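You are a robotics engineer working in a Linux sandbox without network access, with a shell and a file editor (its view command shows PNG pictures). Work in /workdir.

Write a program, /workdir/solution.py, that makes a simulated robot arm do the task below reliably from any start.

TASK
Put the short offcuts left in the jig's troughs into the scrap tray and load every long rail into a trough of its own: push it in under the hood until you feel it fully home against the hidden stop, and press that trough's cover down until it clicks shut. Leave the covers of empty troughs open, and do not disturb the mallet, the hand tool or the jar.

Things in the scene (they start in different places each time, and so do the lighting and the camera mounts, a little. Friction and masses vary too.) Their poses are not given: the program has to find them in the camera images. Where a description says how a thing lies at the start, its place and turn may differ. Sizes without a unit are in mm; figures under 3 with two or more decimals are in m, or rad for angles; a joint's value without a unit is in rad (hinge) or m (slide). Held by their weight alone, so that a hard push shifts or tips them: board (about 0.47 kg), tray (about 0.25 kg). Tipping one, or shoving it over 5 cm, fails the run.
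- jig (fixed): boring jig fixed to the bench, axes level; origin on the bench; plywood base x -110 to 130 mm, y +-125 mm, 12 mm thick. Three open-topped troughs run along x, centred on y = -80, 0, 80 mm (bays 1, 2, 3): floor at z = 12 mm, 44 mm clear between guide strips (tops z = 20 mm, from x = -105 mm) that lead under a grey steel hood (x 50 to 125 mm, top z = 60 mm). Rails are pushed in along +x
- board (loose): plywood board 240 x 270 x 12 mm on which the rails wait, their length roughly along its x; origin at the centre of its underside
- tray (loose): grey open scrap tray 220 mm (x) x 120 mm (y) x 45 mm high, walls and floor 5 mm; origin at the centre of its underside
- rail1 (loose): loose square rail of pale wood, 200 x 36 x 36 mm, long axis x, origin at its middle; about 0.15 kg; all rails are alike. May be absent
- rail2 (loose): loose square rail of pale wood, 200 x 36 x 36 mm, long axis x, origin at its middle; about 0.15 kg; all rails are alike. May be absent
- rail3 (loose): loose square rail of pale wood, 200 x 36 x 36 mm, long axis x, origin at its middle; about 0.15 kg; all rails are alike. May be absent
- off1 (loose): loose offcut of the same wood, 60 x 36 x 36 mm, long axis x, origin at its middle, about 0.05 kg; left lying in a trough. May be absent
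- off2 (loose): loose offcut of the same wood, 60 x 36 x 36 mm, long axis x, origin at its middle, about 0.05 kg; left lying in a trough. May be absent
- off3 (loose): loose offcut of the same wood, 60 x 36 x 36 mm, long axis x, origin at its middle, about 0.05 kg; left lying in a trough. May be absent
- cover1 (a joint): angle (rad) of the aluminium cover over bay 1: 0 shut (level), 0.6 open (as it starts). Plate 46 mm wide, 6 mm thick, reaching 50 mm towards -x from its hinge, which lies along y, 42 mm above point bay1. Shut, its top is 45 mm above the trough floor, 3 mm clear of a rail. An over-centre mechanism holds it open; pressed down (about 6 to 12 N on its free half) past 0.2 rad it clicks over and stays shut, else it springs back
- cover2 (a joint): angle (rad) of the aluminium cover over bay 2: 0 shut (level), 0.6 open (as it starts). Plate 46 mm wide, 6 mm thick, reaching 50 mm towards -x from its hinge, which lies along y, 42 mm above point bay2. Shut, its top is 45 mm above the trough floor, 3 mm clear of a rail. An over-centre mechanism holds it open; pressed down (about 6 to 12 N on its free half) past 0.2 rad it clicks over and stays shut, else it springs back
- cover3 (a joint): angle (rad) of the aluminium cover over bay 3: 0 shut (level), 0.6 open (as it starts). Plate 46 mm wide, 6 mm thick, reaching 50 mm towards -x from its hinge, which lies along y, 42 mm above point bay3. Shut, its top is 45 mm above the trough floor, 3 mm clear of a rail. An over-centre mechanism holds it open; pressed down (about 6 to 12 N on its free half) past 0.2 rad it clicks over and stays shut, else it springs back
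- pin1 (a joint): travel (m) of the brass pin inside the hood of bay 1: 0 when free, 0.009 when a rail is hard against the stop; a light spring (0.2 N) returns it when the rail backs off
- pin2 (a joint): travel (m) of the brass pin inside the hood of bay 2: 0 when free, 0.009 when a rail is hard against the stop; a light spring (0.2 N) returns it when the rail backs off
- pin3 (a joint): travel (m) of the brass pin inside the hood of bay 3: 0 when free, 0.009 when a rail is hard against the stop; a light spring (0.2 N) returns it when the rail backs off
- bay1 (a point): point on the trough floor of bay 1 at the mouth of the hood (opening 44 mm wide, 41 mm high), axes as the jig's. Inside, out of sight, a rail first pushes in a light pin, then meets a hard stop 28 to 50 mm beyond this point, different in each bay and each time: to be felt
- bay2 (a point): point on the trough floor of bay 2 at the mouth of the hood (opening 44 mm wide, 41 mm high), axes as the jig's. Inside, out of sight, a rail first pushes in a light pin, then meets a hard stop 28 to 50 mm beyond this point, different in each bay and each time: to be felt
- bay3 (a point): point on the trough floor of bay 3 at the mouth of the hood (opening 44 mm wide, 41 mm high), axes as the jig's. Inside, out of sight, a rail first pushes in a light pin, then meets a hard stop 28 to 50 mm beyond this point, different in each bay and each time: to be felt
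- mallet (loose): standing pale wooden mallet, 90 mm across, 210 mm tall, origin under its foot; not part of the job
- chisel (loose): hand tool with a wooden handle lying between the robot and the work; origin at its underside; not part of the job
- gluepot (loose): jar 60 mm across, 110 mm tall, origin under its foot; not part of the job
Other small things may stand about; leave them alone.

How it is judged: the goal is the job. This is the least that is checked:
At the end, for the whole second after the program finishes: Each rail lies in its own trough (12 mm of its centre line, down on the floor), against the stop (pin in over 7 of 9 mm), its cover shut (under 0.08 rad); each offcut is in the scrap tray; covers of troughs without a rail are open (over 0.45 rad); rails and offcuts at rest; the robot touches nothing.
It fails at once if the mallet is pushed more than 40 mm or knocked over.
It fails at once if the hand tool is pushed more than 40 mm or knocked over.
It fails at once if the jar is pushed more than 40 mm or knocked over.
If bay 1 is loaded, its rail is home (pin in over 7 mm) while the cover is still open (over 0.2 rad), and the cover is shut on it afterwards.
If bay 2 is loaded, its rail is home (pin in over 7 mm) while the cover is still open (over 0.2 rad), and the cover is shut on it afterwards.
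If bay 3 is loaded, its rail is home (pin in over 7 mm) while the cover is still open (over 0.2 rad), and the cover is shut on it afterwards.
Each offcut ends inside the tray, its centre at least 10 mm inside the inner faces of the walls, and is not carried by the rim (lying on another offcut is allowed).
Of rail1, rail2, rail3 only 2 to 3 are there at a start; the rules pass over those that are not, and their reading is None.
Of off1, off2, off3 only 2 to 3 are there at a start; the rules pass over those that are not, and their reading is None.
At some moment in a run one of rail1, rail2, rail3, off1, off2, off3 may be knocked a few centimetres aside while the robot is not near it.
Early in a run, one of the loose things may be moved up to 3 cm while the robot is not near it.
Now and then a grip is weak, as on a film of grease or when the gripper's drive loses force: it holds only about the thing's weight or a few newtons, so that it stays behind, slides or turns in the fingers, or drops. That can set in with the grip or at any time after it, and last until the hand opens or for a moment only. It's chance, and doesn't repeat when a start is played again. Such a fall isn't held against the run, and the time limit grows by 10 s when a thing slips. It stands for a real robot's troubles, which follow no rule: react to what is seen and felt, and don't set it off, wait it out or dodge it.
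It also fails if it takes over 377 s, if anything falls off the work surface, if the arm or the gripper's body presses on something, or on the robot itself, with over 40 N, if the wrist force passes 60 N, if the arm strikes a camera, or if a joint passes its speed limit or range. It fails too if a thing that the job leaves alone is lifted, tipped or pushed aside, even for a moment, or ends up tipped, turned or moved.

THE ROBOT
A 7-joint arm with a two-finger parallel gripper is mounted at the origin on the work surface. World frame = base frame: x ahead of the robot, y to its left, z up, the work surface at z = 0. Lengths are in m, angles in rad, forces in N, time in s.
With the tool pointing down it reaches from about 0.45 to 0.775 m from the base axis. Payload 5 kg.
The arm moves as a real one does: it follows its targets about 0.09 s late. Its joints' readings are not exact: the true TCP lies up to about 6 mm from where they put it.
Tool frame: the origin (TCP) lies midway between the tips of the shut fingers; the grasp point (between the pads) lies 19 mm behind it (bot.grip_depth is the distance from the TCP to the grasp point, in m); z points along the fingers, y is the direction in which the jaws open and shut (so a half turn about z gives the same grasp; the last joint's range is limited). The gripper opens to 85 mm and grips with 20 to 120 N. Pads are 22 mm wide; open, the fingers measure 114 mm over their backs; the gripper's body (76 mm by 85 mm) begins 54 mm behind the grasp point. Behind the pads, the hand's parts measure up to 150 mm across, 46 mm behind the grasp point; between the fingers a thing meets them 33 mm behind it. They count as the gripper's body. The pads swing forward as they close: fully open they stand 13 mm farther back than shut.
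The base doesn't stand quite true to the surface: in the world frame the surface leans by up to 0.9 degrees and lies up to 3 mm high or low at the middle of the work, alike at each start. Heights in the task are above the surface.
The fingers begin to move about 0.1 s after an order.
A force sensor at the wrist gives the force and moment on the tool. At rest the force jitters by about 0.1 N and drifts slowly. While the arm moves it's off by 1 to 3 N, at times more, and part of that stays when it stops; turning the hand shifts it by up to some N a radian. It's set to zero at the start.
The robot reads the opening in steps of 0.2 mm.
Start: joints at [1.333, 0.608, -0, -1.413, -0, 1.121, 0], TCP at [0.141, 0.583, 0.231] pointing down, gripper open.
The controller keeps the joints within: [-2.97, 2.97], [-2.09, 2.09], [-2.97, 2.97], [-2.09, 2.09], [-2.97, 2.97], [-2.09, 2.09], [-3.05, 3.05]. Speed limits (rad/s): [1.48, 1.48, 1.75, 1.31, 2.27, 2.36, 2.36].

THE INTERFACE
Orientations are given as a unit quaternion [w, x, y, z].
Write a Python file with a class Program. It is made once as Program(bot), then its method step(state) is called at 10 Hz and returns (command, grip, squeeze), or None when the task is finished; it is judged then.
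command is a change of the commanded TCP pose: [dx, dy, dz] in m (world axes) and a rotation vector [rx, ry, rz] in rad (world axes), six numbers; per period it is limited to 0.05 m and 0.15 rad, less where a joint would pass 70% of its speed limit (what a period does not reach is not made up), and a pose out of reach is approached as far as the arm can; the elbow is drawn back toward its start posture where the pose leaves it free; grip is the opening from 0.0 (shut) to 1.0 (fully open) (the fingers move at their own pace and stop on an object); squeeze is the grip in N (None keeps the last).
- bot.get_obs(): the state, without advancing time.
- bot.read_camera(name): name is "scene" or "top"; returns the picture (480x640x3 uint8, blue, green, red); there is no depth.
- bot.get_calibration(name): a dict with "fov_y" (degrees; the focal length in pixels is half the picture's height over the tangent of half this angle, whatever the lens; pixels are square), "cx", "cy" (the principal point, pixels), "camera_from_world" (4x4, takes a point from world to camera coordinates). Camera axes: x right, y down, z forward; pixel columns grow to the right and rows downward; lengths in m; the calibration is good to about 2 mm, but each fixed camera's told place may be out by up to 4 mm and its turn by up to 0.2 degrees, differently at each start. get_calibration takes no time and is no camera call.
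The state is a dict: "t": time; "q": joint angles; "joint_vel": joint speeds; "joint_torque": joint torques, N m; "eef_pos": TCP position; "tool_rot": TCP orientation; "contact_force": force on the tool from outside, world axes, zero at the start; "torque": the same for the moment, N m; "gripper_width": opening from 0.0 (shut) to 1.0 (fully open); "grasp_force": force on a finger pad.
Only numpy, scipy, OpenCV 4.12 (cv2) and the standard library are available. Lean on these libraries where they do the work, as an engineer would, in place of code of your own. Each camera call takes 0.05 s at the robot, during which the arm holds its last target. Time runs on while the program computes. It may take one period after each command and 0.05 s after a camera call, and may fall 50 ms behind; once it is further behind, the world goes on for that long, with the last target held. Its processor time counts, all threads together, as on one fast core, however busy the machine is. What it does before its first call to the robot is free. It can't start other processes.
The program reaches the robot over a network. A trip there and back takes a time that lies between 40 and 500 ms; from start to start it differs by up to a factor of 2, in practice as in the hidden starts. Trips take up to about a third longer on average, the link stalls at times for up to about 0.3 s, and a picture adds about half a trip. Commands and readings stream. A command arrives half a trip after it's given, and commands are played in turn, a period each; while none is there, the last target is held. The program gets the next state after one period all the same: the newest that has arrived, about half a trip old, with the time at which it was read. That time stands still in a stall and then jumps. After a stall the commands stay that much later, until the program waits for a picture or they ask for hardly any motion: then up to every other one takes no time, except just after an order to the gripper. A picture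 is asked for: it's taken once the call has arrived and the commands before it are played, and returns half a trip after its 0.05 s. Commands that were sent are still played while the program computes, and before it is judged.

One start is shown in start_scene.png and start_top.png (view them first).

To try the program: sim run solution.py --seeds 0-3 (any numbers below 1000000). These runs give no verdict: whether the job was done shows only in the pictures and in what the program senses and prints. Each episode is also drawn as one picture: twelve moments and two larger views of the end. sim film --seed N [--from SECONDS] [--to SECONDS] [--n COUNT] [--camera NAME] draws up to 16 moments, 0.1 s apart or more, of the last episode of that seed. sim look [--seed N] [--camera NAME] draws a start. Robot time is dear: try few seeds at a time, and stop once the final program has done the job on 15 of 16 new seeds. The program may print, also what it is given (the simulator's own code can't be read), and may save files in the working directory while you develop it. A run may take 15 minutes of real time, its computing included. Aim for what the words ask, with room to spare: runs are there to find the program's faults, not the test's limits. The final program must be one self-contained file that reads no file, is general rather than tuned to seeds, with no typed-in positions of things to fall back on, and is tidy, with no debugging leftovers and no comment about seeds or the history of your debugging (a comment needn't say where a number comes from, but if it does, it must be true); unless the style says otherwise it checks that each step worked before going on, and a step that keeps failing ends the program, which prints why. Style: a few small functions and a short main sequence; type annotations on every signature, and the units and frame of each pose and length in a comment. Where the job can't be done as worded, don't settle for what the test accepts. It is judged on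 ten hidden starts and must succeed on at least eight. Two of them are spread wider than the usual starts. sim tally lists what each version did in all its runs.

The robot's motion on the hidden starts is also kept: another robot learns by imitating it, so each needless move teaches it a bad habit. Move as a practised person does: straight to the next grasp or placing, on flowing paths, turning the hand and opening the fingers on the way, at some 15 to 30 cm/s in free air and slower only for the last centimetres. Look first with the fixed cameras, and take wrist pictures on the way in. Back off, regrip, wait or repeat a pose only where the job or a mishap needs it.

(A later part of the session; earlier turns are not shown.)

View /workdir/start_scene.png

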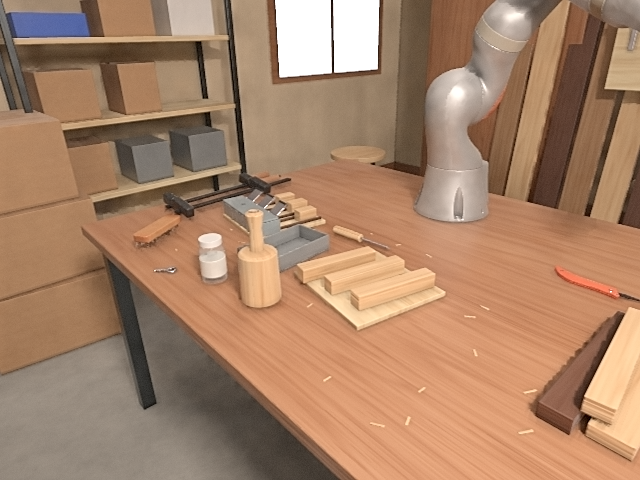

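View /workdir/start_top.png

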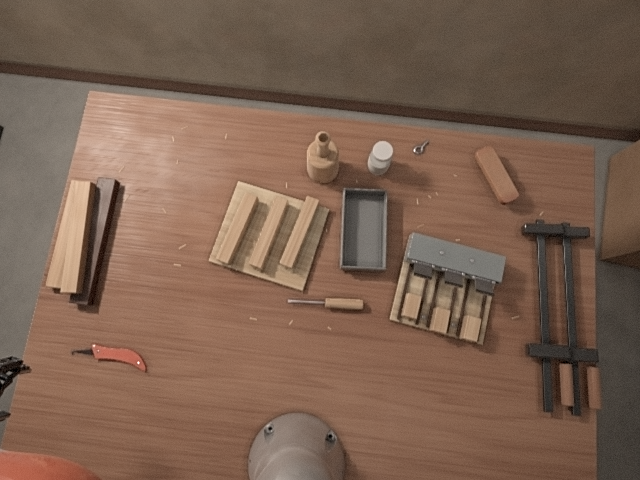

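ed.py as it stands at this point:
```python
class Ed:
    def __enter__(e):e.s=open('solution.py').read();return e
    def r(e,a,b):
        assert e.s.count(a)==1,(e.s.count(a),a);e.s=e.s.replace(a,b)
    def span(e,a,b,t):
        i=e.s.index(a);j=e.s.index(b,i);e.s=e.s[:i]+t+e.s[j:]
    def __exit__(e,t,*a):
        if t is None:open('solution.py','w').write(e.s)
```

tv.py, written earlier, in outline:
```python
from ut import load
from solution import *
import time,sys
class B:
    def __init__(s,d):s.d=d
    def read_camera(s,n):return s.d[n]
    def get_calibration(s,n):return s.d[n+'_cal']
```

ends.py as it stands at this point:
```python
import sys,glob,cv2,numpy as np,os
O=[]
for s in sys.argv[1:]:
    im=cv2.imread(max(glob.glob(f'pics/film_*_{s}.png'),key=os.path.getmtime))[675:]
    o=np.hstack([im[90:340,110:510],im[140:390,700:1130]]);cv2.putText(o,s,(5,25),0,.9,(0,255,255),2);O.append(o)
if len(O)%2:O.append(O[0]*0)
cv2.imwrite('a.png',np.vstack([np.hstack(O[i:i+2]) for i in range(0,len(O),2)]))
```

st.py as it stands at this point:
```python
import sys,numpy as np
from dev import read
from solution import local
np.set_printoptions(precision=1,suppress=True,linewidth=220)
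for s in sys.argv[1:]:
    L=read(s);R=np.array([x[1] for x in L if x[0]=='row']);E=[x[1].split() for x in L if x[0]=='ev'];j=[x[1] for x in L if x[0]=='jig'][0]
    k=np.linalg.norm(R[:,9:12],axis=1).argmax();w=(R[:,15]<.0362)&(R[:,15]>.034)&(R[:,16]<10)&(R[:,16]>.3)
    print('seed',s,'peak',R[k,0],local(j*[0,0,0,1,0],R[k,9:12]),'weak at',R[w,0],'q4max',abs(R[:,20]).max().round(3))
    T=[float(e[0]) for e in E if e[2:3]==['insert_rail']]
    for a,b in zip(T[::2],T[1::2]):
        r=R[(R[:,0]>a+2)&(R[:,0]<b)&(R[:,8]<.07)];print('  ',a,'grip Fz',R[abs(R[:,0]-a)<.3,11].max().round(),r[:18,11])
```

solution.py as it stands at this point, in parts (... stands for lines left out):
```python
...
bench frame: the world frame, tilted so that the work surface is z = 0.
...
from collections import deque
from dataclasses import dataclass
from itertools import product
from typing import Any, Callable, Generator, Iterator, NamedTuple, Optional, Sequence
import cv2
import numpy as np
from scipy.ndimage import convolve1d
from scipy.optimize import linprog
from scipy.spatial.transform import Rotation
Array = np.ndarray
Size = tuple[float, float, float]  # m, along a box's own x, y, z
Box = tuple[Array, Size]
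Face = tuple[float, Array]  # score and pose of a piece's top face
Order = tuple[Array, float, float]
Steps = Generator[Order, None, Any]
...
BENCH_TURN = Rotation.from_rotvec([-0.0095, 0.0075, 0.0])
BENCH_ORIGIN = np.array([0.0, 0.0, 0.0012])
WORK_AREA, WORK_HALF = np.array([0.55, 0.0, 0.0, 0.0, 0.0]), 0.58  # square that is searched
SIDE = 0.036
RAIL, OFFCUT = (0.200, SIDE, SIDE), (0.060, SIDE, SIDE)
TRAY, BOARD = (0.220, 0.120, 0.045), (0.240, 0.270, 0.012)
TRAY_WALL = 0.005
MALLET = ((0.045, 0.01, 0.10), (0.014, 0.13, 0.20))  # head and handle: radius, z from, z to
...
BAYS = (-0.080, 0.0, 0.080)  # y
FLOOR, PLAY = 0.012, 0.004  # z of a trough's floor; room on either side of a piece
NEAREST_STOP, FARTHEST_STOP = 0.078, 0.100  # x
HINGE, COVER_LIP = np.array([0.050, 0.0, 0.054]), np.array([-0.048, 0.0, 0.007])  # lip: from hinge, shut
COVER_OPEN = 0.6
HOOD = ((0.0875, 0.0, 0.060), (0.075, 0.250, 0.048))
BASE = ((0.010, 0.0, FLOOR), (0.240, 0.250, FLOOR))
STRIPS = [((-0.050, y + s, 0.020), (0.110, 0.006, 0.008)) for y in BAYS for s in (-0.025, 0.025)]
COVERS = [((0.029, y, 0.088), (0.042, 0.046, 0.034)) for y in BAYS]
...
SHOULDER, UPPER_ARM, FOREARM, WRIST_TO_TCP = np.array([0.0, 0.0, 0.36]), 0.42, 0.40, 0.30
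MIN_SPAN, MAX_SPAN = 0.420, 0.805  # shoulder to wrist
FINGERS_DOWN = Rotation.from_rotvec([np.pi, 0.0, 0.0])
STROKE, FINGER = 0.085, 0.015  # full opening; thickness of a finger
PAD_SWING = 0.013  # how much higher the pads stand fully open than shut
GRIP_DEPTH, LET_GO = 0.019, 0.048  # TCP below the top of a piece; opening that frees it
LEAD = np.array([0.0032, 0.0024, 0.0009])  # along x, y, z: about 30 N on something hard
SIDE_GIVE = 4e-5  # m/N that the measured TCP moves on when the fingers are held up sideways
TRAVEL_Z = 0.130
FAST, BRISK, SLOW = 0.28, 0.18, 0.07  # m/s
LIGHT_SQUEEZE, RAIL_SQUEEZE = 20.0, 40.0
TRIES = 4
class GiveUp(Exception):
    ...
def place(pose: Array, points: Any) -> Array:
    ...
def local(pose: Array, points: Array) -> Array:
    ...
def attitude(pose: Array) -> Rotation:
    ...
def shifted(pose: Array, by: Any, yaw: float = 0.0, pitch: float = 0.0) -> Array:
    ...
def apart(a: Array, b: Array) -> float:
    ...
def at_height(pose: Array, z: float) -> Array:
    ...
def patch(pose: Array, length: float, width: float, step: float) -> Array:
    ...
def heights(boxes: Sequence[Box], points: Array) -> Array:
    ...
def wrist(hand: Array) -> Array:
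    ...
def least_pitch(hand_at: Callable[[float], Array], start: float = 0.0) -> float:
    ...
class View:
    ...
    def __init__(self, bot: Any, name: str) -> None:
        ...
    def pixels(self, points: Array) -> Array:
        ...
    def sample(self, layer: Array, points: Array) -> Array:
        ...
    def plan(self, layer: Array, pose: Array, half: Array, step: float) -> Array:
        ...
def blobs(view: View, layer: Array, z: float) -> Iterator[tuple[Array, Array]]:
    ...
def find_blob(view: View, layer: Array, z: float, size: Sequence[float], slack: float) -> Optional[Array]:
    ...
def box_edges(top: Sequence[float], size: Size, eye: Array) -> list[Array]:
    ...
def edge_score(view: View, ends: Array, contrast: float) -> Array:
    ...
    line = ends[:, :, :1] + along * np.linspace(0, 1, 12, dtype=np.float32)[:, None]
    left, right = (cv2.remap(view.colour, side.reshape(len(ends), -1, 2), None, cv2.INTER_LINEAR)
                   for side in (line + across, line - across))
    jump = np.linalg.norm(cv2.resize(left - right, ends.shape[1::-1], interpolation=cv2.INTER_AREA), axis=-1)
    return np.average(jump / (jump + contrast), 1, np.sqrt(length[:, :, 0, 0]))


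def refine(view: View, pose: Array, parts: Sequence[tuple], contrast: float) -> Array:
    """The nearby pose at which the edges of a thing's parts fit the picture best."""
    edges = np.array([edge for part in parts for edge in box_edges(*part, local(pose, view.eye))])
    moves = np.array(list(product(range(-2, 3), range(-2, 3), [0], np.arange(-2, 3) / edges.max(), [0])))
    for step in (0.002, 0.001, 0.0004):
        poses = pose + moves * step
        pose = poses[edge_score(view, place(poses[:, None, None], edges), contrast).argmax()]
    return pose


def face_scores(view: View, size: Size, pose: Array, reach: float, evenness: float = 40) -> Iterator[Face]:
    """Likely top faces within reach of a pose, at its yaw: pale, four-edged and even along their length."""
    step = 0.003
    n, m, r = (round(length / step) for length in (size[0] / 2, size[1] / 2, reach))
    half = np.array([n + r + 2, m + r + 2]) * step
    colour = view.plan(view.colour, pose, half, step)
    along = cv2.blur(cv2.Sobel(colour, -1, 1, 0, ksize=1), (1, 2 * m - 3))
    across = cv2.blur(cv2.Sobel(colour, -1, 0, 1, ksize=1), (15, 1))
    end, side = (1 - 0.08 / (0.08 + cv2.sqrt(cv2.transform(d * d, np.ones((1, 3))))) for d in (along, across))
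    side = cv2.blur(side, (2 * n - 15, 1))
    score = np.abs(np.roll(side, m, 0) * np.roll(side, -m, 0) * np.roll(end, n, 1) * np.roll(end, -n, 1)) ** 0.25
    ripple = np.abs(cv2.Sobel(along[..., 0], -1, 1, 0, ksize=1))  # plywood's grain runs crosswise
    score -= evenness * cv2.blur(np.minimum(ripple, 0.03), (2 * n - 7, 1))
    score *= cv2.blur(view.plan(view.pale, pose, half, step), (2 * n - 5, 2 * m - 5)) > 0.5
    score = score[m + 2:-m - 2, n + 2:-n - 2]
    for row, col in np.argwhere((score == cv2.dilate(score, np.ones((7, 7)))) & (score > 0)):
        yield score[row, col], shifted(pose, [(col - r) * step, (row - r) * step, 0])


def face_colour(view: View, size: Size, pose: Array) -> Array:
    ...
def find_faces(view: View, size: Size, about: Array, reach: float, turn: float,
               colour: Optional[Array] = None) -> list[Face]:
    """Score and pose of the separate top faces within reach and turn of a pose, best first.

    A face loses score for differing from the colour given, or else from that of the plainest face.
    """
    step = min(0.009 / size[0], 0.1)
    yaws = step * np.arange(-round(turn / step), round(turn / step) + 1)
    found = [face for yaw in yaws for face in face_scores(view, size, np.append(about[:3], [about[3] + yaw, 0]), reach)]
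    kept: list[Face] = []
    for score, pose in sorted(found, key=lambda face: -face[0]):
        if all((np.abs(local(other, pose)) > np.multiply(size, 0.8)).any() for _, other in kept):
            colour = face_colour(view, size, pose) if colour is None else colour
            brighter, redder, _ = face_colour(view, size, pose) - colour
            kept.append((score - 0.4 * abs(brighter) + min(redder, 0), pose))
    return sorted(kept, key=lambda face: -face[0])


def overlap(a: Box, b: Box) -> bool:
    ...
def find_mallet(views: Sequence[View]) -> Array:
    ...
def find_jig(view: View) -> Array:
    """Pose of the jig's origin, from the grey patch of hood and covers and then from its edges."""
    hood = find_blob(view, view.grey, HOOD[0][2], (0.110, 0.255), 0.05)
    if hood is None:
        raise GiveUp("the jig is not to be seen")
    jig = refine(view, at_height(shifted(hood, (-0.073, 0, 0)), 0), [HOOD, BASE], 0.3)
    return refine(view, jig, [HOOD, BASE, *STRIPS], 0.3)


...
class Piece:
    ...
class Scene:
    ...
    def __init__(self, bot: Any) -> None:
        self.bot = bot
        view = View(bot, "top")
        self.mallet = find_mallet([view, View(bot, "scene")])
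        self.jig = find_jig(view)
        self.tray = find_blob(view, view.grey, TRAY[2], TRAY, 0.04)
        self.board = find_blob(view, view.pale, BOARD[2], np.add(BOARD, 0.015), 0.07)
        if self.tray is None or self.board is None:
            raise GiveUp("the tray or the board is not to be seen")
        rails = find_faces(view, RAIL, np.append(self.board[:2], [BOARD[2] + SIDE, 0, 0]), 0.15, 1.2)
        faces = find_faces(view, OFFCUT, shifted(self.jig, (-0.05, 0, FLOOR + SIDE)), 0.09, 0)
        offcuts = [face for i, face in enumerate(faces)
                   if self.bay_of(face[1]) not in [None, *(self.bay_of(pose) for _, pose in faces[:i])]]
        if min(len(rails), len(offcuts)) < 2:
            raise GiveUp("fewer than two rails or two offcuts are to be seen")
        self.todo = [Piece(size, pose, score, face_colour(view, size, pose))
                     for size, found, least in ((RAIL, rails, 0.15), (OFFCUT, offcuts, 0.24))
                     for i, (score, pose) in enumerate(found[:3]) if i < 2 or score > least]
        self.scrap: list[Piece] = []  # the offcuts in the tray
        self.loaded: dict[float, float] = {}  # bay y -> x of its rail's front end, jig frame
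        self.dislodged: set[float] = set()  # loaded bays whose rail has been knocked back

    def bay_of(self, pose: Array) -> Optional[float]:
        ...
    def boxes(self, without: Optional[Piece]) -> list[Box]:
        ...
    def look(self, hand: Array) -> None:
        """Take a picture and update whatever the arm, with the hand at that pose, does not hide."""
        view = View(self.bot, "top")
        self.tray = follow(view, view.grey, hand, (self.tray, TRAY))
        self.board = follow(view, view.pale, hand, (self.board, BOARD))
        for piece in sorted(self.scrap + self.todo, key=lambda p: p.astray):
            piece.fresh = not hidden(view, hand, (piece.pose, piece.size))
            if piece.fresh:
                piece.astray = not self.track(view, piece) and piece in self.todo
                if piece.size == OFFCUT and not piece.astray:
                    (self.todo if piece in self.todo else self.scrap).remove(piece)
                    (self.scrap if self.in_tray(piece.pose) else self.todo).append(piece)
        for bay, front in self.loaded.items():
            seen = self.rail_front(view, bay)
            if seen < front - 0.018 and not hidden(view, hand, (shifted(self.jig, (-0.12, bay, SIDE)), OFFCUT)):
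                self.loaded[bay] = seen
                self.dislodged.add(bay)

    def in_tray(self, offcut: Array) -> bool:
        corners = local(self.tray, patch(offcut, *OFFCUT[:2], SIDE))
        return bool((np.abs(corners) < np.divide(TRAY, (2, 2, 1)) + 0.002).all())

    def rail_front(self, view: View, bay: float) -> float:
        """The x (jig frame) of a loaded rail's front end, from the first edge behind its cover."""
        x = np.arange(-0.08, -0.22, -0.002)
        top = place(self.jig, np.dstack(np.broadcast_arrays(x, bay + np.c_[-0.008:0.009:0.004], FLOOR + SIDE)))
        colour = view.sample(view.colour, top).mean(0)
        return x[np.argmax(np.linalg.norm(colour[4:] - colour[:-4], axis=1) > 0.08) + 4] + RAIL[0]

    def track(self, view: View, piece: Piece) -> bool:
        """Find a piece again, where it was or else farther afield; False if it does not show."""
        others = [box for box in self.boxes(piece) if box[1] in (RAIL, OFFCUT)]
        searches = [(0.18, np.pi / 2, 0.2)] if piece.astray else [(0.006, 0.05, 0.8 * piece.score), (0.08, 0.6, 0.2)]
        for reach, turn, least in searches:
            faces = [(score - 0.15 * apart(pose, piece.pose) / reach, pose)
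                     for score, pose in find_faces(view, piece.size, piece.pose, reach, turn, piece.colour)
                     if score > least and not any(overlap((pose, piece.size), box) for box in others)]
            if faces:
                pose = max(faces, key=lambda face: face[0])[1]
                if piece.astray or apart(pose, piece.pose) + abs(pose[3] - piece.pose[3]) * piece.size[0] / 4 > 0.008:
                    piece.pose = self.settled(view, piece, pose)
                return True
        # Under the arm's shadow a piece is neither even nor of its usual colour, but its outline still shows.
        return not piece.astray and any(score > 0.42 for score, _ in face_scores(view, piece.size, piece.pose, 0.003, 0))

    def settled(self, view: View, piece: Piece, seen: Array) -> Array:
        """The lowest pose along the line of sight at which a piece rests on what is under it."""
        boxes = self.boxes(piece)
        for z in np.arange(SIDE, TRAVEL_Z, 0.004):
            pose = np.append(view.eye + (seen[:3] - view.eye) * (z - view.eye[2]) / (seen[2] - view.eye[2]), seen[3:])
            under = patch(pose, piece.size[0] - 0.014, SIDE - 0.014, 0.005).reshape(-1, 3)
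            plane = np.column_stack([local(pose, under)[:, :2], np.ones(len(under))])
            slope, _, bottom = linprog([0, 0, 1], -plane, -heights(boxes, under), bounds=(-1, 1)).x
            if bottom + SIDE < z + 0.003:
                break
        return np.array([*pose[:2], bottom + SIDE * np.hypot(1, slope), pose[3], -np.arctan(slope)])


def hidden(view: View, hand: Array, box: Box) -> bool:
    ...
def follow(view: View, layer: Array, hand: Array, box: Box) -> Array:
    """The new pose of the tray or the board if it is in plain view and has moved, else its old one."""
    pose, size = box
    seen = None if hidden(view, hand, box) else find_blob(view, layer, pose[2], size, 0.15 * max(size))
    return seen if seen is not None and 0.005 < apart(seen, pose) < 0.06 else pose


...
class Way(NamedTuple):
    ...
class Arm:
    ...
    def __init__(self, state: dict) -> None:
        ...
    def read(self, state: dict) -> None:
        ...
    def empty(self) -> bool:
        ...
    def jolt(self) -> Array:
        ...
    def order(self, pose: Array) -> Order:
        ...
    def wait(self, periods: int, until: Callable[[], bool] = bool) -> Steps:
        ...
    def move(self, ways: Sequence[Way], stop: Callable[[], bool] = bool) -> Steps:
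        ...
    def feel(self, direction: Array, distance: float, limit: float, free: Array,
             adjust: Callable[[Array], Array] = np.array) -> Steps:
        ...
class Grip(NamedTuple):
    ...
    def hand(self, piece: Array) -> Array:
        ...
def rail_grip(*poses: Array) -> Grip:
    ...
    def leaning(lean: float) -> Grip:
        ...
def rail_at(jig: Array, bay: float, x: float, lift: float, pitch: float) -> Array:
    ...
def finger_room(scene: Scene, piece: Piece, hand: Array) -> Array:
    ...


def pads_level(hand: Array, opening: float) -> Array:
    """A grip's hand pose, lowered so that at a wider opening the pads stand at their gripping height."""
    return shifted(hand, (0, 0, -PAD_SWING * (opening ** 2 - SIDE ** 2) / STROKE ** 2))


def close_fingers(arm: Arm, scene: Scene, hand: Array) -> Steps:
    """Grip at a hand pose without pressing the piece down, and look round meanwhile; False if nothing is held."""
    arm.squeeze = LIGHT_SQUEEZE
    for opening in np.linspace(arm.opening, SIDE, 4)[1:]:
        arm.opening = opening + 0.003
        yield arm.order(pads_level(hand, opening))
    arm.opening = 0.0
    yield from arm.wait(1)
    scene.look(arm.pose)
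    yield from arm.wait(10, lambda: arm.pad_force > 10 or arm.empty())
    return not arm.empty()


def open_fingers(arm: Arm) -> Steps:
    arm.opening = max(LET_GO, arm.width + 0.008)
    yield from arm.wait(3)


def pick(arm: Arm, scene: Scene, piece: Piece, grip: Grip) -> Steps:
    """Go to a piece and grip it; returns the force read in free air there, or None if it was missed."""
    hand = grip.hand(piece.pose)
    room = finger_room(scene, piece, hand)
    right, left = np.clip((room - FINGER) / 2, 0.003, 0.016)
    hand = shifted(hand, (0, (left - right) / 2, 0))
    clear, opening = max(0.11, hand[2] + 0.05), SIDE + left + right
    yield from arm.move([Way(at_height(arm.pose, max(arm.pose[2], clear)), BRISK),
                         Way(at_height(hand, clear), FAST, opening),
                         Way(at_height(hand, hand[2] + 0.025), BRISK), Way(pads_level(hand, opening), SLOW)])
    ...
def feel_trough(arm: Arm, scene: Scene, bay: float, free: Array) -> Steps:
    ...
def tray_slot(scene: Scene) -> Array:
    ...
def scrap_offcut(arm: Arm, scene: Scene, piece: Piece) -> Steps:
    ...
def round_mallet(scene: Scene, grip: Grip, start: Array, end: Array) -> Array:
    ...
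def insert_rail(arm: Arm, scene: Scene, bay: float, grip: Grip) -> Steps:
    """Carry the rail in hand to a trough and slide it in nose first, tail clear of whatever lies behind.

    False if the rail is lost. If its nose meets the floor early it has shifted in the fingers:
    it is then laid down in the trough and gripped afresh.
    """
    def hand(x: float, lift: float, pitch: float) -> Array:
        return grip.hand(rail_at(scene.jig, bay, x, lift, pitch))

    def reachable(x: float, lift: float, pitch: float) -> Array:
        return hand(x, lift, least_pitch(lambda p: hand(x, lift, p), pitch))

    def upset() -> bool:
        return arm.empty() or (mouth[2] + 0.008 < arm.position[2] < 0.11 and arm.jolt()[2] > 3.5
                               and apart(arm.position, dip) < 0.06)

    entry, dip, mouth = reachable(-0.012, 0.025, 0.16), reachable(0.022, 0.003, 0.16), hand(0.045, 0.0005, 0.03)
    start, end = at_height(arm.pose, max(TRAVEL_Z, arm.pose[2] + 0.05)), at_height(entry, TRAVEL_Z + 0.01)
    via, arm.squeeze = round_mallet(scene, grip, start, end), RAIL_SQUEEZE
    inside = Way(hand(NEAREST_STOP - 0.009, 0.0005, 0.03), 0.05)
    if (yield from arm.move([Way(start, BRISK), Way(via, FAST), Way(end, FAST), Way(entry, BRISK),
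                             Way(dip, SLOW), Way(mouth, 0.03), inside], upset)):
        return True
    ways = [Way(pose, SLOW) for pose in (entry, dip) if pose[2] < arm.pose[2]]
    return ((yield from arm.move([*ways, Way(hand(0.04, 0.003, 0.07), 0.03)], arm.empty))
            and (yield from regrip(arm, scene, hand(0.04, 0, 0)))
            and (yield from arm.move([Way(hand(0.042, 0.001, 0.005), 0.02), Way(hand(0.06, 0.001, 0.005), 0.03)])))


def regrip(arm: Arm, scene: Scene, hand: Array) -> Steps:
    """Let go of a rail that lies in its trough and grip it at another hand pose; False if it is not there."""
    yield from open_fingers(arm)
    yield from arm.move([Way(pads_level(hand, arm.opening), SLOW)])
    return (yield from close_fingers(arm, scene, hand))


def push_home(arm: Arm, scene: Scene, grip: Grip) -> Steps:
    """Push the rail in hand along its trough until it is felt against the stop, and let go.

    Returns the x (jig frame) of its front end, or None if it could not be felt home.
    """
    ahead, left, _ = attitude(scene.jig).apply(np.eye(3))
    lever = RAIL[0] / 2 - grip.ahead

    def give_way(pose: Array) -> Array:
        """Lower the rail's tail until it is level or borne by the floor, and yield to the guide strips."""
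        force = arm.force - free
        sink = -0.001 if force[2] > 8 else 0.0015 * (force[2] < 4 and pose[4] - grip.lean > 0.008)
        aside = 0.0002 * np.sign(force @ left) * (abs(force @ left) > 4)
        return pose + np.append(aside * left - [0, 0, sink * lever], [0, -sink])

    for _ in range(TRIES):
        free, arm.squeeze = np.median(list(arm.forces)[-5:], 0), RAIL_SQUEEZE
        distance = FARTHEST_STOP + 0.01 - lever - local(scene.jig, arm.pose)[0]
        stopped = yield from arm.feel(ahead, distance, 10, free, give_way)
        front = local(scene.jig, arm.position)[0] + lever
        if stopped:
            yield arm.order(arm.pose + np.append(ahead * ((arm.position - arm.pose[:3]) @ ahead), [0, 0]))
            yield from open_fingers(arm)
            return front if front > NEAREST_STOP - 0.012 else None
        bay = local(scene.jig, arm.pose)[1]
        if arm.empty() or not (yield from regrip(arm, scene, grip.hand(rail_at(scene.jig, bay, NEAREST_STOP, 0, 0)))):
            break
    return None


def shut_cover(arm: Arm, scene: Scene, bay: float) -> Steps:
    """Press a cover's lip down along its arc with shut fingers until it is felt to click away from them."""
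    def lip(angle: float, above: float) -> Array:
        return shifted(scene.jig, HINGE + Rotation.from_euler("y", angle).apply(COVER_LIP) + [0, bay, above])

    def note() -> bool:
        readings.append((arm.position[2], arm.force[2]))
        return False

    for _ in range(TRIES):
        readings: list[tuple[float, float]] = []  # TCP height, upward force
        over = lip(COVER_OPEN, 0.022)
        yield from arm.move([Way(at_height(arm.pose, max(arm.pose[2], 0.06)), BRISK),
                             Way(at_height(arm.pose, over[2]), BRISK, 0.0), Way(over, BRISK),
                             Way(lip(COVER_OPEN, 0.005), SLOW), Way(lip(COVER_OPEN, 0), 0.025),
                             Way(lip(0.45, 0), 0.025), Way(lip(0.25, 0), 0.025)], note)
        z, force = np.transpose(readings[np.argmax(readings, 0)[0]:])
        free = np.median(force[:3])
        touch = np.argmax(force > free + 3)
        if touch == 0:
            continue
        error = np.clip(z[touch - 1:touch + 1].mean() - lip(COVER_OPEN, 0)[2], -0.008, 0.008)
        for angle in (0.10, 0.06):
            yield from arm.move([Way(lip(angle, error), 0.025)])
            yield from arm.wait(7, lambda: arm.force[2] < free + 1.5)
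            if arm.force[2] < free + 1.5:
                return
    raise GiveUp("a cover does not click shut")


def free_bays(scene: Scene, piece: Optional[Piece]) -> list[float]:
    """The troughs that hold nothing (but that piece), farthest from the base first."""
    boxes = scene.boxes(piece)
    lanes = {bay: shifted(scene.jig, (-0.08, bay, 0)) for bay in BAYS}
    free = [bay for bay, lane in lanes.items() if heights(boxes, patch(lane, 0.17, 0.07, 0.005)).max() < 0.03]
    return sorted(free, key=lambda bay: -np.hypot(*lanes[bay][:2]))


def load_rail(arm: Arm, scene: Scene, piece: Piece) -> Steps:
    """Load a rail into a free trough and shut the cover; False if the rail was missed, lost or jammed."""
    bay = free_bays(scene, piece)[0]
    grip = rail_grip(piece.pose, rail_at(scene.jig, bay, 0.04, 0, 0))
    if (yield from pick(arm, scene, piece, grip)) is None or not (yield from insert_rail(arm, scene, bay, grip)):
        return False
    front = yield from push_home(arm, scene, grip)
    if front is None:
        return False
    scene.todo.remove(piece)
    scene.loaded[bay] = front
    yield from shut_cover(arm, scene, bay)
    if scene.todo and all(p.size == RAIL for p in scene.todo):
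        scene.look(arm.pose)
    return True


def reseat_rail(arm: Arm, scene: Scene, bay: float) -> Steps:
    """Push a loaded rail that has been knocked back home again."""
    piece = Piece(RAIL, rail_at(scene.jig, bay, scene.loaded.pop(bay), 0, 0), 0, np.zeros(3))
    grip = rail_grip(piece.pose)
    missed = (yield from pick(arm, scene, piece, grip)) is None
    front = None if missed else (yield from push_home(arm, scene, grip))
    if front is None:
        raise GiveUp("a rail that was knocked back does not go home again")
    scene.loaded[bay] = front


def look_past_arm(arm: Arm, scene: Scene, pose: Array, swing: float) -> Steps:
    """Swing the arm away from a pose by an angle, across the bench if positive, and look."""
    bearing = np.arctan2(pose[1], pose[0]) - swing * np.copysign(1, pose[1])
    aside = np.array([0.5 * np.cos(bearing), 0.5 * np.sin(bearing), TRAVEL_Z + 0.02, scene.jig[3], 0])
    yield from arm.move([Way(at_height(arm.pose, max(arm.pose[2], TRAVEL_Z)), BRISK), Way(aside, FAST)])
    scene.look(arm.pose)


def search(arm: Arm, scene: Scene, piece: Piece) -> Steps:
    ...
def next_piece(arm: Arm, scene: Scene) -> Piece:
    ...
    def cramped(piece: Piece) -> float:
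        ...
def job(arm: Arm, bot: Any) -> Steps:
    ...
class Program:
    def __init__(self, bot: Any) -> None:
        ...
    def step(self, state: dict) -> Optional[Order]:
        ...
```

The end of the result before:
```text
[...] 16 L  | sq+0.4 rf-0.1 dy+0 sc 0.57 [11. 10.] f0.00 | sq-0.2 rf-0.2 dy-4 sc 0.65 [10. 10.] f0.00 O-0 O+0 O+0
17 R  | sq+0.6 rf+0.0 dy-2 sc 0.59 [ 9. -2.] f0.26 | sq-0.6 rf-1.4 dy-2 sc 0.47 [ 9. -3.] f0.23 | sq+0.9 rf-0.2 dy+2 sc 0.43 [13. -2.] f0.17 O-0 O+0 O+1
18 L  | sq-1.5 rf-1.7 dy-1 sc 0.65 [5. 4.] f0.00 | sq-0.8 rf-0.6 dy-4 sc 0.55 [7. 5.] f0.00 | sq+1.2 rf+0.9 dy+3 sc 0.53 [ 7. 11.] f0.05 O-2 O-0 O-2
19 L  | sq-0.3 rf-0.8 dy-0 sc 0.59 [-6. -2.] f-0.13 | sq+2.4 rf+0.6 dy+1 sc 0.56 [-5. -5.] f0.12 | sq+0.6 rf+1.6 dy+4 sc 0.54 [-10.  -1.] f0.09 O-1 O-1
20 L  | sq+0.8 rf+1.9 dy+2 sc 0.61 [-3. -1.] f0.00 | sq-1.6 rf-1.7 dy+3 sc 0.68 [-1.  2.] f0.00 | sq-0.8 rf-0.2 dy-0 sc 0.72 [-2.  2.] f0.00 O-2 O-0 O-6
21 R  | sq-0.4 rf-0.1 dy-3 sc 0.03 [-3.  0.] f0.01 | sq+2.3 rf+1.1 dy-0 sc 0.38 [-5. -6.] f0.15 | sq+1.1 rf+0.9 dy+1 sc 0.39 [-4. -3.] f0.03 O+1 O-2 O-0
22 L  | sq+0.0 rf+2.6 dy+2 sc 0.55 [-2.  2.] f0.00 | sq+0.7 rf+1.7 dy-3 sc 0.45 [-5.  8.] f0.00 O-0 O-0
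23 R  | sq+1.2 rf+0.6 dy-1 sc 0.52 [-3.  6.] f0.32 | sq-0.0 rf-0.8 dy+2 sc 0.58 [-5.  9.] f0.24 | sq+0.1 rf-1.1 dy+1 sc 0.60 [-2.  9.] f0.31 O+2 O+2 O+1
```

```bash
cd /workdir; python3 - <<'E'
from ed import Ed
with Ed() as e:
    e.span("def refine","def face_scores",'''def refine(view: View, pose: Array, parts: Sequence[tuple], contrast: float, turn: float) -> Array:
    """The nearby pose at which the edges of a thing's parts fit best; turn is rad tried per m of shift tried."""
    edges = np.array([edge for part in parts for edge in box_edges(*part, local(pose, view.eye))])
    moves = np.array(list(product(range(-2, 3), range(-2, 3), [0], np.unique(np.arange(-2, 3) * turn), [0])))
    for step in (0.0015, 0.0008, 0.0004):
        poses = pose + moves * step
        pose = poses[edge_score(view, place(poses[:, None, None], edges), contrast).argmax()]
    return pose


def square_up(view: View, pose: Array, size: Size) -> Array:
    """A box's rough pose made exact: its yaw from the direction of its edges, then its place from their fit."""
    for _ in range(2):
        colour = view.plan(view.colour, pose, np.divide(size[:2], 2) + 0.005, 0.002)
        slope = (cv2.Scharr(colour, -1, 1, 0) + 1j * cv2.Scharr(colour, -1, 0, 1))[1:-1, 1:-1]
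        pose = pose + [0, 0, 0, np.angle(np.sum(slope ** 4 / (abs(slope) ** 2 + 1e-9))) / 4, 0]
    return refine(view, pose, [((0, 0, 0), size)], 0.08, 0)


''')
    e.r("[HOOD, BASE], 0.3)","[HOOD, BASE], 0.3, 10)");e.r("*STRIPS], 0.3)","*STRIPS], 0.3, 8)")
    e.r("step = min(0.009 / size[0], 0.1)","step = 0.01 / size[0]")
    e.r("        rails = find_faces(view, RAIL, np.append(self.board[:2], [BOARD[2] + SIDE, 0, 0]), 0.15, 1.2)",
        "        self.tray = square_up(view, self.tray, TRAY)\n        rails = find_faces(view, RAIL, shifted(self.board, (0, 0, SIDE)), 0.15, 0.8)")
    e.r("Piece(size, pose, score, face","Piece(size, square_up(view, pose, size), score, face")
    e.r("if score > least and not any(overlap((pose, piece.size), box) for box in others)]","if score > least + 0.2 * self.along_plywood(pose)\n                     and not any(overlap((pose, piece.size), box) for box in others)]")
    e.r("pose = max(faces, key=lambda face: face[0])[1]","pose = square_up(view, max(faces, key=lambda face: face[0])[1], piece.size)")
    e.r("/ 4 > 0.008:","/ 2 > 0.007:")
    e.span("    def in_tray","    def rail_front",'''    def in_tray(self, offcut: Piece) -> bool:
        """Whether an offcut's corners lie within the rim; one that was in the tray has the benefit of the doubt."""
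        corners = local(self.tray, patch(offcut.pose, *OFFCUT[:2], SIDE))[..., :2]
        return bool((np.abs(corners) < np.divide(TRAY[:2], 2) + (0.012 if offcut in self.scrap else 0.0)).all())

    def along_plywood(self, pose: Array) -> bool:
        """Whether a face lies on the board along its grain, where bare plywood can pass for a piece."""
        return heights([(self.board, BOARD)], pose) > 0 and abs(np.sin(pose[3] - self.board[3])) > 0.85

''')
    e.r("self.in_tray(piece.pose)","self.in_tray(piece)")
    e.r("    return seen if seen is not None and 0.005 < apart(seen, pose) < 0.06 else pose","    return square_up(view, seen, size) if seen is not None and 0.007 < apart(seen, pose) < 0.06 else pose")
    e.r("            slope, _, bottom = linprog([0, 0, 1], -plane, -heights(boxes, under), bounds=(-1, 1)).x",
        "            on_top = view.sample(covered, under[None])[0] < 0.5\n            slope, _, bottom = linprog([0, 0, 1], -plane, -heights(boxes, under) * on_top, bounds=(-1, 1)).x")
    e.r("        boxes = self.boxes(piece)\n        for z","        boxes, covered = self.boxes(piece), cv2.dilate(view.grey, np.ones((5, 5)))\n        for z")
    e.r("seen[2] - view.eye[2]), seen[3:])","seen[2] - view.eye[2]), seen[3:])")
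    e.span("def close_fingers","def open_fingers",'''def close_fingers(arm: Arm, scene: Scene, hand: Array) -> Steps:
    """Grip at a hand pose without pressing the piece down, and look round meanwhile; False if nothing is held.

    A grip that feels crooked or weak is eased and taken again.
    """
    arm.squeeze = LIGHT_SQUEEZE
    for opening in np.linspace(arm.opening, SIDE, 4)[1:]:
        arm.opening = opening + 0.003
        yield arm.order(pads_level(hand, opening))
    arm.opening = 0.0
    yield from arm.wait(1)
    scene.look(arm.pose)
    yield from arm.wait(1)
    yield from arm.wait(4, lambda: arm.pad_force > 15 or arm.empty())
    for _ in range(2):
        if arm.empty() or (arm.width < SIDE and abs(arm.pad_force - LIGHT_SQUEEZE) < 4) or np.hypot(*arm.force[:2]) > 6:
            break
        for arm.opening, periods in ((SIDE + 0.005, 2), (0.0, 6)):
            yield from arm.wait(periods)
    return not arm.empty()


''')
    e.r("distance, 10, free, give_way","distance, 17, free, give_way")
    e.span("            and (yield from regrip(arm, scene, hand(0.04, 0, 0)))","def regrip","            and (yield from regrip(arm, scene, hand(0.04, 0, 0))))\n\n\n")
    e.r("def push_home(arm: Arm, scene: Scene, grip","def push_home(arm: Arm, scene: Scene, bay: float, grip")
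    e.r("""until it is felt against the stop, and let go.

    Returns the x (jig frame) of its front end, or None if it could not be felt home.""","""until it is felt hard against the stop, and let go.

    If the fingers slide along it, or it catches at the hood's mouth, it is gripped afresh.""")
    e.span("        if stopped:\n","def shut_cover",'''        yield arm.order(arm.pose + np.append(ahead * ((arm.position - arm.pose[:3]) @ ahead), [0, 0]))
        if stopped and front > NEAREST_STOP - 0.012:
            scene.loaded[bay] = front
            return (yield from open_fingers(arm))
        if stopped:
            yield from arm.move([Way(arm.pose - np.append(0.01 * ahead, [0, 0]), SLOW)])
        again = rail_at(scene.jig, bay, front - 0.01 if stopped else NEAREST_STOP, 0, 0)
        if not (yield from regrip(arm, scene, grip.hand(again))):
            break
    raise GiveUp("a rail cannot be felt against its stop")


''')
    e.span("def load_rail","def look_past_arm",'''def load_rail(arm: Arm, scene: Scene, piece: Piece) -> Steps:
    """Load a rail into a free trough and shut the cover; False if it was missed or lost on the way."""
    free, fallen_into = free_bays(scene, piece), scene.bay_of(piece.pose)
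    bay = fallen_into if fallen_into in free else free[0]
    if bay == fallen_into:
        piece.pose = shifted(scene.jig, (local(scene.jig, piece.pose)[0], bay, FLOOR + SIDE))
    grip = rail_grip(piece.pose, rail_at(scene.jig, bay, 0.04, 0, 0))
    if (yield from pick(arm, scene, piece, grip)) is None:
        return False
    if bay != fallen_into and not (yield from insert_rail(arm, scene, bay, grip)):
        return False
    scene.todo.remove(piece)
    yield from push_home(arm, scene, bay, grip)
    yield from shut_cover(arm, scene, bay)
    if scene.todo and all(other.size == RAIL for other in scene.todo):
        scene.look(arm.pose)
    return True


def reseat_rail(arm: Arm, scene: Scene, bay: float) -> Steps:
    """Push a loaded rail that has been knocked back home again."""
    piece = Piece(RAIL, rail_at(scene.jig, bay, scene.loaded.pop(bay), 0, 0), 0, np.zeros(3))
    grip = rail_grip(piece.pose)
    if (yield from pick(arm, scene, piece, grip)) is None:
        raise GiveUp("a rail that was knocked back cannot be gripped")
    yield from push_home(arm, scene, bay, grip)


''')
    e.r("if seen < front - 0.018 and","if seen < min(front, FARTHEST_STOP) - 0.018 and")
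    e.r("        for arm.opening, periods in ((SIDE + 0.005, 2), (0.0, 6)):\n","        for opening, periods in ((SIDE + 0.005, 2), (0.0, 6)):\n            arm.opening = opening\n")
E
python3 - <<'E'
from tv import *
NO[16]=3;NO[19]=2
for i in range(24):
    S=Scene(B(load(i)));n=sum(p.size==RAIL for p in S.todo);print(i,n==NR[i],len(S.todo)-n==NO[i],S.jig[[0,1,3]],S.tray[[0,1,3]],end=' | ')
E
python3 dev.py 13; python3 dev.py 15-23; python3 ends.py 13 15 16 17 18 19 20 21 22 23; python3 st.py 13 15 16 17 18 19 20 21 22 23 | grep seed
```

View /workdir/a.png

```text
0 True True [ 0.571  0.271 -0.155] [ 0.687 -0.003  0.061] | 1 True True [ 0.504 -0.229  0.133] [ 0.603  0.049 -0.032] | 2 True True [ 0.507  0.289 -0.125] [ 0.514  0.03  -0.016] | 3 True True [ 0.535 -0.147  0.032] [ 0.518  0.081 -0.013] | 4 True True [ 0.492  0.267 -0.123] [ 0.519 -0.031 -0.018] | 5 True True [ 0.46  -0.282 -0.064] [ 0.677 -0.039 -0.021] | 6 True True [ 0.543  0.234 -0.032] [ 0.536 -0.028 -0.089] | 7 True True [ 0.541 -0.271 -0.071] [ 0.534  0.008 -0.048] | 8 True True [0.499 0.369 0.083] [ 0.613  0.109 -0.064] | 9 True True [ 0.516 -0.243  0.088] [ 0.459  0.031 -0.102] | 10 True True [ 0.503  0.289 -0.118] [0.621 0.049 0.01 ] | 11 True True [ 0.476  0.354 -0.143] [0.489 0.113 0.029] | 12 True True [ 0.425 -0.333 -0.092] [ 0.47   0.039 -0.081] | 13 True True [ 0.429 -0.279 -0.062] [ 0.469 -0.035 -0.085] | 14 True False [ 0.448 -0.347  0.111] [ 0.653 -0.11   0.024] | 15 True True [ 0.529  0.215 -0.136] [ 0.533 -0.044  0.008] | 16 True True [ 0.443 -0.384 -0.043] [ 0.602 -0.11  -0.074] | 17 True True [ 0.573  0.209 -0.045] [ 0.487 -0.028 -0.077] | 18 True True [ 0.478 -0.248 -0.113] [0.542 0.039 0.081] | 19 True True [ 0.528 -0.237 -0.124] [ 0.595 -0.001 -0.017] | 20 True True [ 0.455 -0.377  0.014] [ 0.423 -0.097 -0.041] | 21 True True [ 0.576  0.199 -0.124] [ 0.58  -0.052  0.092] | 22 True True [ 0.492 -0.286  0.051] [ 0.554 -0.01  -0.001] | 23 True True [ 0.493  0.323 -0.123] [ 0.615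  0.085 -0.088] | 
seed 13: ran (56.71 s, 0.15 s of it while the program computed)
  peaks : {'wrist_N': 31.52, 'joint_speed': 0.59}
    Done: 2 offcuts in the tray, 2 rails home under shut covers.
seed 13 drawn, picture: /workdir/pics/film_47_13.png
1 run
      7.4 < feel_trough None bias [-0.1 -1.2  0. ]
      22.2 < push_home None
      28.7 < scrap_offcut False
      28.7 > search
      28.7 MOVED O[ 374.9 -195.7   48.    -3.5    0. ] [0. 0. 0. 0. 0.] astray True True
      30.9 MOVED O[ 375.4 -193.5   48.    -3.3    0. ] [0.5 2.2 0.  0.3 0. ] astray True False
      50.2 < push_home None

seed 15: stopped at 51.11 s: the force at the wrist passed 60 N (51.11 s, 0.17 s of it while the program computed)
  peaks : {'wrist_N': 64.85, 'joint_speed': 0.56}
      5.3 < feel_trough None bias [-0.4 -3.2  0. ]
      21.4 < push_home None
      45.4 < push_home None
      48.4 MOVED O[606.2 -69.6  41.   14.1   0. ] [  7.3 -25.9   0.   14.    0. ] astray False False
seed 16: ran (68.07 s, 0.18 s of it while the program computed)
  peaks : {'wrist_N': 40.52, 'joint_speed': 0.61}
    Done: 3 offcuts in the tray, 2 rails home under shut covers.
      6.4 MOVED tray [ -7.  -17.1   0.   -0.1   0. ]
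      8.6 < feel_trough None bias [0.1 2.1 0. ]
      21.6 > regrip
      22.9 MOVED R[529.1 212.   48.   10.2   0. ] [0. 0. 0. 0. 0.] astray False True
      31.4 < push_home None
      55.4 < push_home None
seed 17: ran (79.39 s, 0.25 s of it while the program computed)
  peaks : {'wrist_N': 42.23, 'joint_speed': 0.54}
    Done: 3 offcuts in the tray, 3 rails home under shut covers.
      5.0 < feel_trough None bias [-0.3 -6.3  0. ]
      21.3 < push_home None
      43.3 < push_home None
      49.9 < scrap_offcut False
      49.9 > search
      49.9 MOVED O[496.1 131.2  48.   -2.6   0. ] [0. 0. 0. 0. 0.] astray True True
      52.3 MOVED O[421.2 140.2  36.   -3.2   0. ] [-74.9   9.1 -12.   -0.6   0. ] astray True False
      72.7 < push_home None
seed 18: ran (72.11 s, 0.24 s of it while the program computed)
  peaks : {'wrist_N': 29.62, 'joint_speed': 0.58}
    Done: 3 offcuts in the tray, 3 rails home under shut covers.
      7.5 < feel_trough None bias [-0.2 -1.7  0. ]
      10.7 MOVED R[477.2 347.7  48.   15.2   0. ] [-20.9 -43.4   0.    1.2   0. ] astray False False
      23.8 < push_home None
      45.6 < push_home None
      65.3 < push_home None
seed 19: ran (69.55 s, 0.13 s of it while the program computed)
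  peaks : {'wrist_N': 50.73, 'joint_speed': 0.54}
    Done: 2 offcuts in the tray, 3 rails home under shut covers.
      6.3 < feel_trough None bias [-0.8 -6.1  0. ]
      24.9 < push_home None
      36.3 MOVED O[572.4  -0.6  73.2   0.2  41.4] [-22.2   0.5  32.2   1.1  41.1] astray False False
      46.0 < push_home None
      52.8 MOVED tray [-17.2   0.8   0.    0.6   0. ]
      63.1 < push_home None
seed 20: ran (71.22 s, 0.23 s of it while the program computed)
  peaks : {'wrist_N': 31.04, 'joint_speed': 0.59}
    Done: 3 offcuts in the tray, 3 rails home under shut covers.
      6.3 MOVED tray [ -3.1 -23.2   0.    0.1   0. ]
      8.2 < feel_trough None bias [-0.   2.1  0. ]
      23.3 < push_home None
      44.2 < push_home None
      64.6 < push_home None
seed 21: ran (67.18 s, 0.28 s of it while the program computed)
  peaks : {'wrist_N': 45.51, 'joint_speed': 0.55}
    Done: 3 offcuts in the tray, 3 rails home under shut covers.
      4.7 < feel_trough None bias [-0.9 -7.1  0. ]
      19.4 < push_home None
      41.0 < push_home None
      60.5 < push_home None
seed 22: ran (60.06 s, 0.26 s of it while the program computed)
  peaks : {'wrist_N': 30.1, 'joint_speed': 0.59}
    Done: 2 offcuts in the tray, 2 rails home under shut covers.
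      5.9 MOVED tray [ 13.8 -10.5   0.   -0.5   0. ]
      7.7 < feel_trough None bias [-0.1  1.2  0. ]
      15.6 < insert_rail False
      15.6 < load_rail False
      15.6 > search
      15.6 MOVED R[466.5 286.2  48.    2.9   0. ] [0. 0. 0. 0. 0.] astray True True
      15.6 MOVED O[ 407.7 -206.7   48.     3.4    0. ] [-8.4  0.3  0.   0.7  0. ] astray False False
      17.9 MOVED R[497.  297.1  48.   23.5   0. ] [30.5 10.9  0.  20.5  0. ] astray True False
      21.6 MOVED O[ 415.9 -206.3   48.     3.3    0. ] [ 8.3  0.4  0.  -0.1  0. ] astray False False
      30.9 < push_home None
      53.5 < push_home None
seed 23: ran (68.08 s, 0.16 s of it while the program computed)
  peaks : {'wrist_N': 33.84, 'joint_speed': 0.61}
    Done: 3 offcuts in the tray, 3 rails home under shut covers.
seed 15 drawn, picture: /workdir/pics/film_56_15.png
seed 16 drawn, picture: /workdir/pics/film_56_16.png
seed 17 drawn, picture: /workdir/pics/film_56_17.png
seed 18 drawn, picture: /workdir/pics/film_56_18.png
seed 19 drawn, picture: /workdir/pics/film_56_19.png
seed 20 drawn, picture: /workdir/pics/film_56_20.png
seed 21 drawn, picture: /workdir/pics/film_56_21.png
seed 22 drawn, picture: /workdir/pics/film_56_22.png
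seed 23 drawn, picture: /workdir/pics/film_56_23.png
9 run
      5.9 < feel_trough None bias [0.3 2.3 0. ]
      20.3 < push_home None
      41.5 < push_home None
      46.9 MOVED O[536.7  50.4  41.   -5.7   0. ] [-11.4 -40.2   0.   -0.6   0. ] astray False False
      61.6 < push_home None
seed 13 peak 21.8917 [-30.3  -2.6   1.1] weak at [28.2 28.3 28.4 28.5] q4max 2.075
seed 15 peak 21.2 [-29.7  -0.5   2.5] weak at [] q4max 1.964
seed 16 peak 31.3083 [-35.6   4.2  20.4] weak at [45.1 45.2 45.2 45.3 45.5 45.5 45.6 45.8] q4max 2.075
seed 17 peak 21.1417 [-36.4   0.7  21.3] weak at [49.2 49.3 49.4 49.5 49.6 49.8 49.8] q4max 2.058
seed 18 peak 65.1833 [-29.2   0.9   5.4] weak at [] q4max 2.074
seed 19 peak 24.925 [-37.6   2.8  33.5] weak at [7.5] q4max 2.073
seed 20 peak 44.0167 [-30.4   1.2   2.9] weak at [] q4max 2.075
seed 21 peak 4.5917 [ -4.6 -33.8  30.4] weak at [5.  5.1] q4max 1.839
seed 22 peak 53.325 [-30.1  -2.3   0.5] weak at [ 7.1  7.2  7.2  7.2  7.5  7.6  7.7  7.7  7.8  8.   8.   8.2  8.2  8.4  8.5  8.6  8.7  8.8  8.9  9.   9.1  9.1  9.2  9.3  9.5  9.6  9.7  9.8  9.8  9.9 10.1 10.2 10.3 10.4 10.5 10.6 10.7 10.8 10.9 11.  15.  15.1 15.2
seed 23 peak 20.0833 [-30.9  -5.3  14.1] weak at [5.  5.1 5.2 5.3 5.4 5.5 5.6 5.7 5.8 5.9 6.1 6.2 6.3 6.4 6.5 6.6 6.7 6.8 6.9 7.  7.1 7.1 7.3 7.4 7.5 7.6 7.7 7.8 7.9 8.  8.1 8.2 8.3 8.4 8.5 8.6 8.7 8.8 8.9 9.  9.1] q4max 2.021
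```

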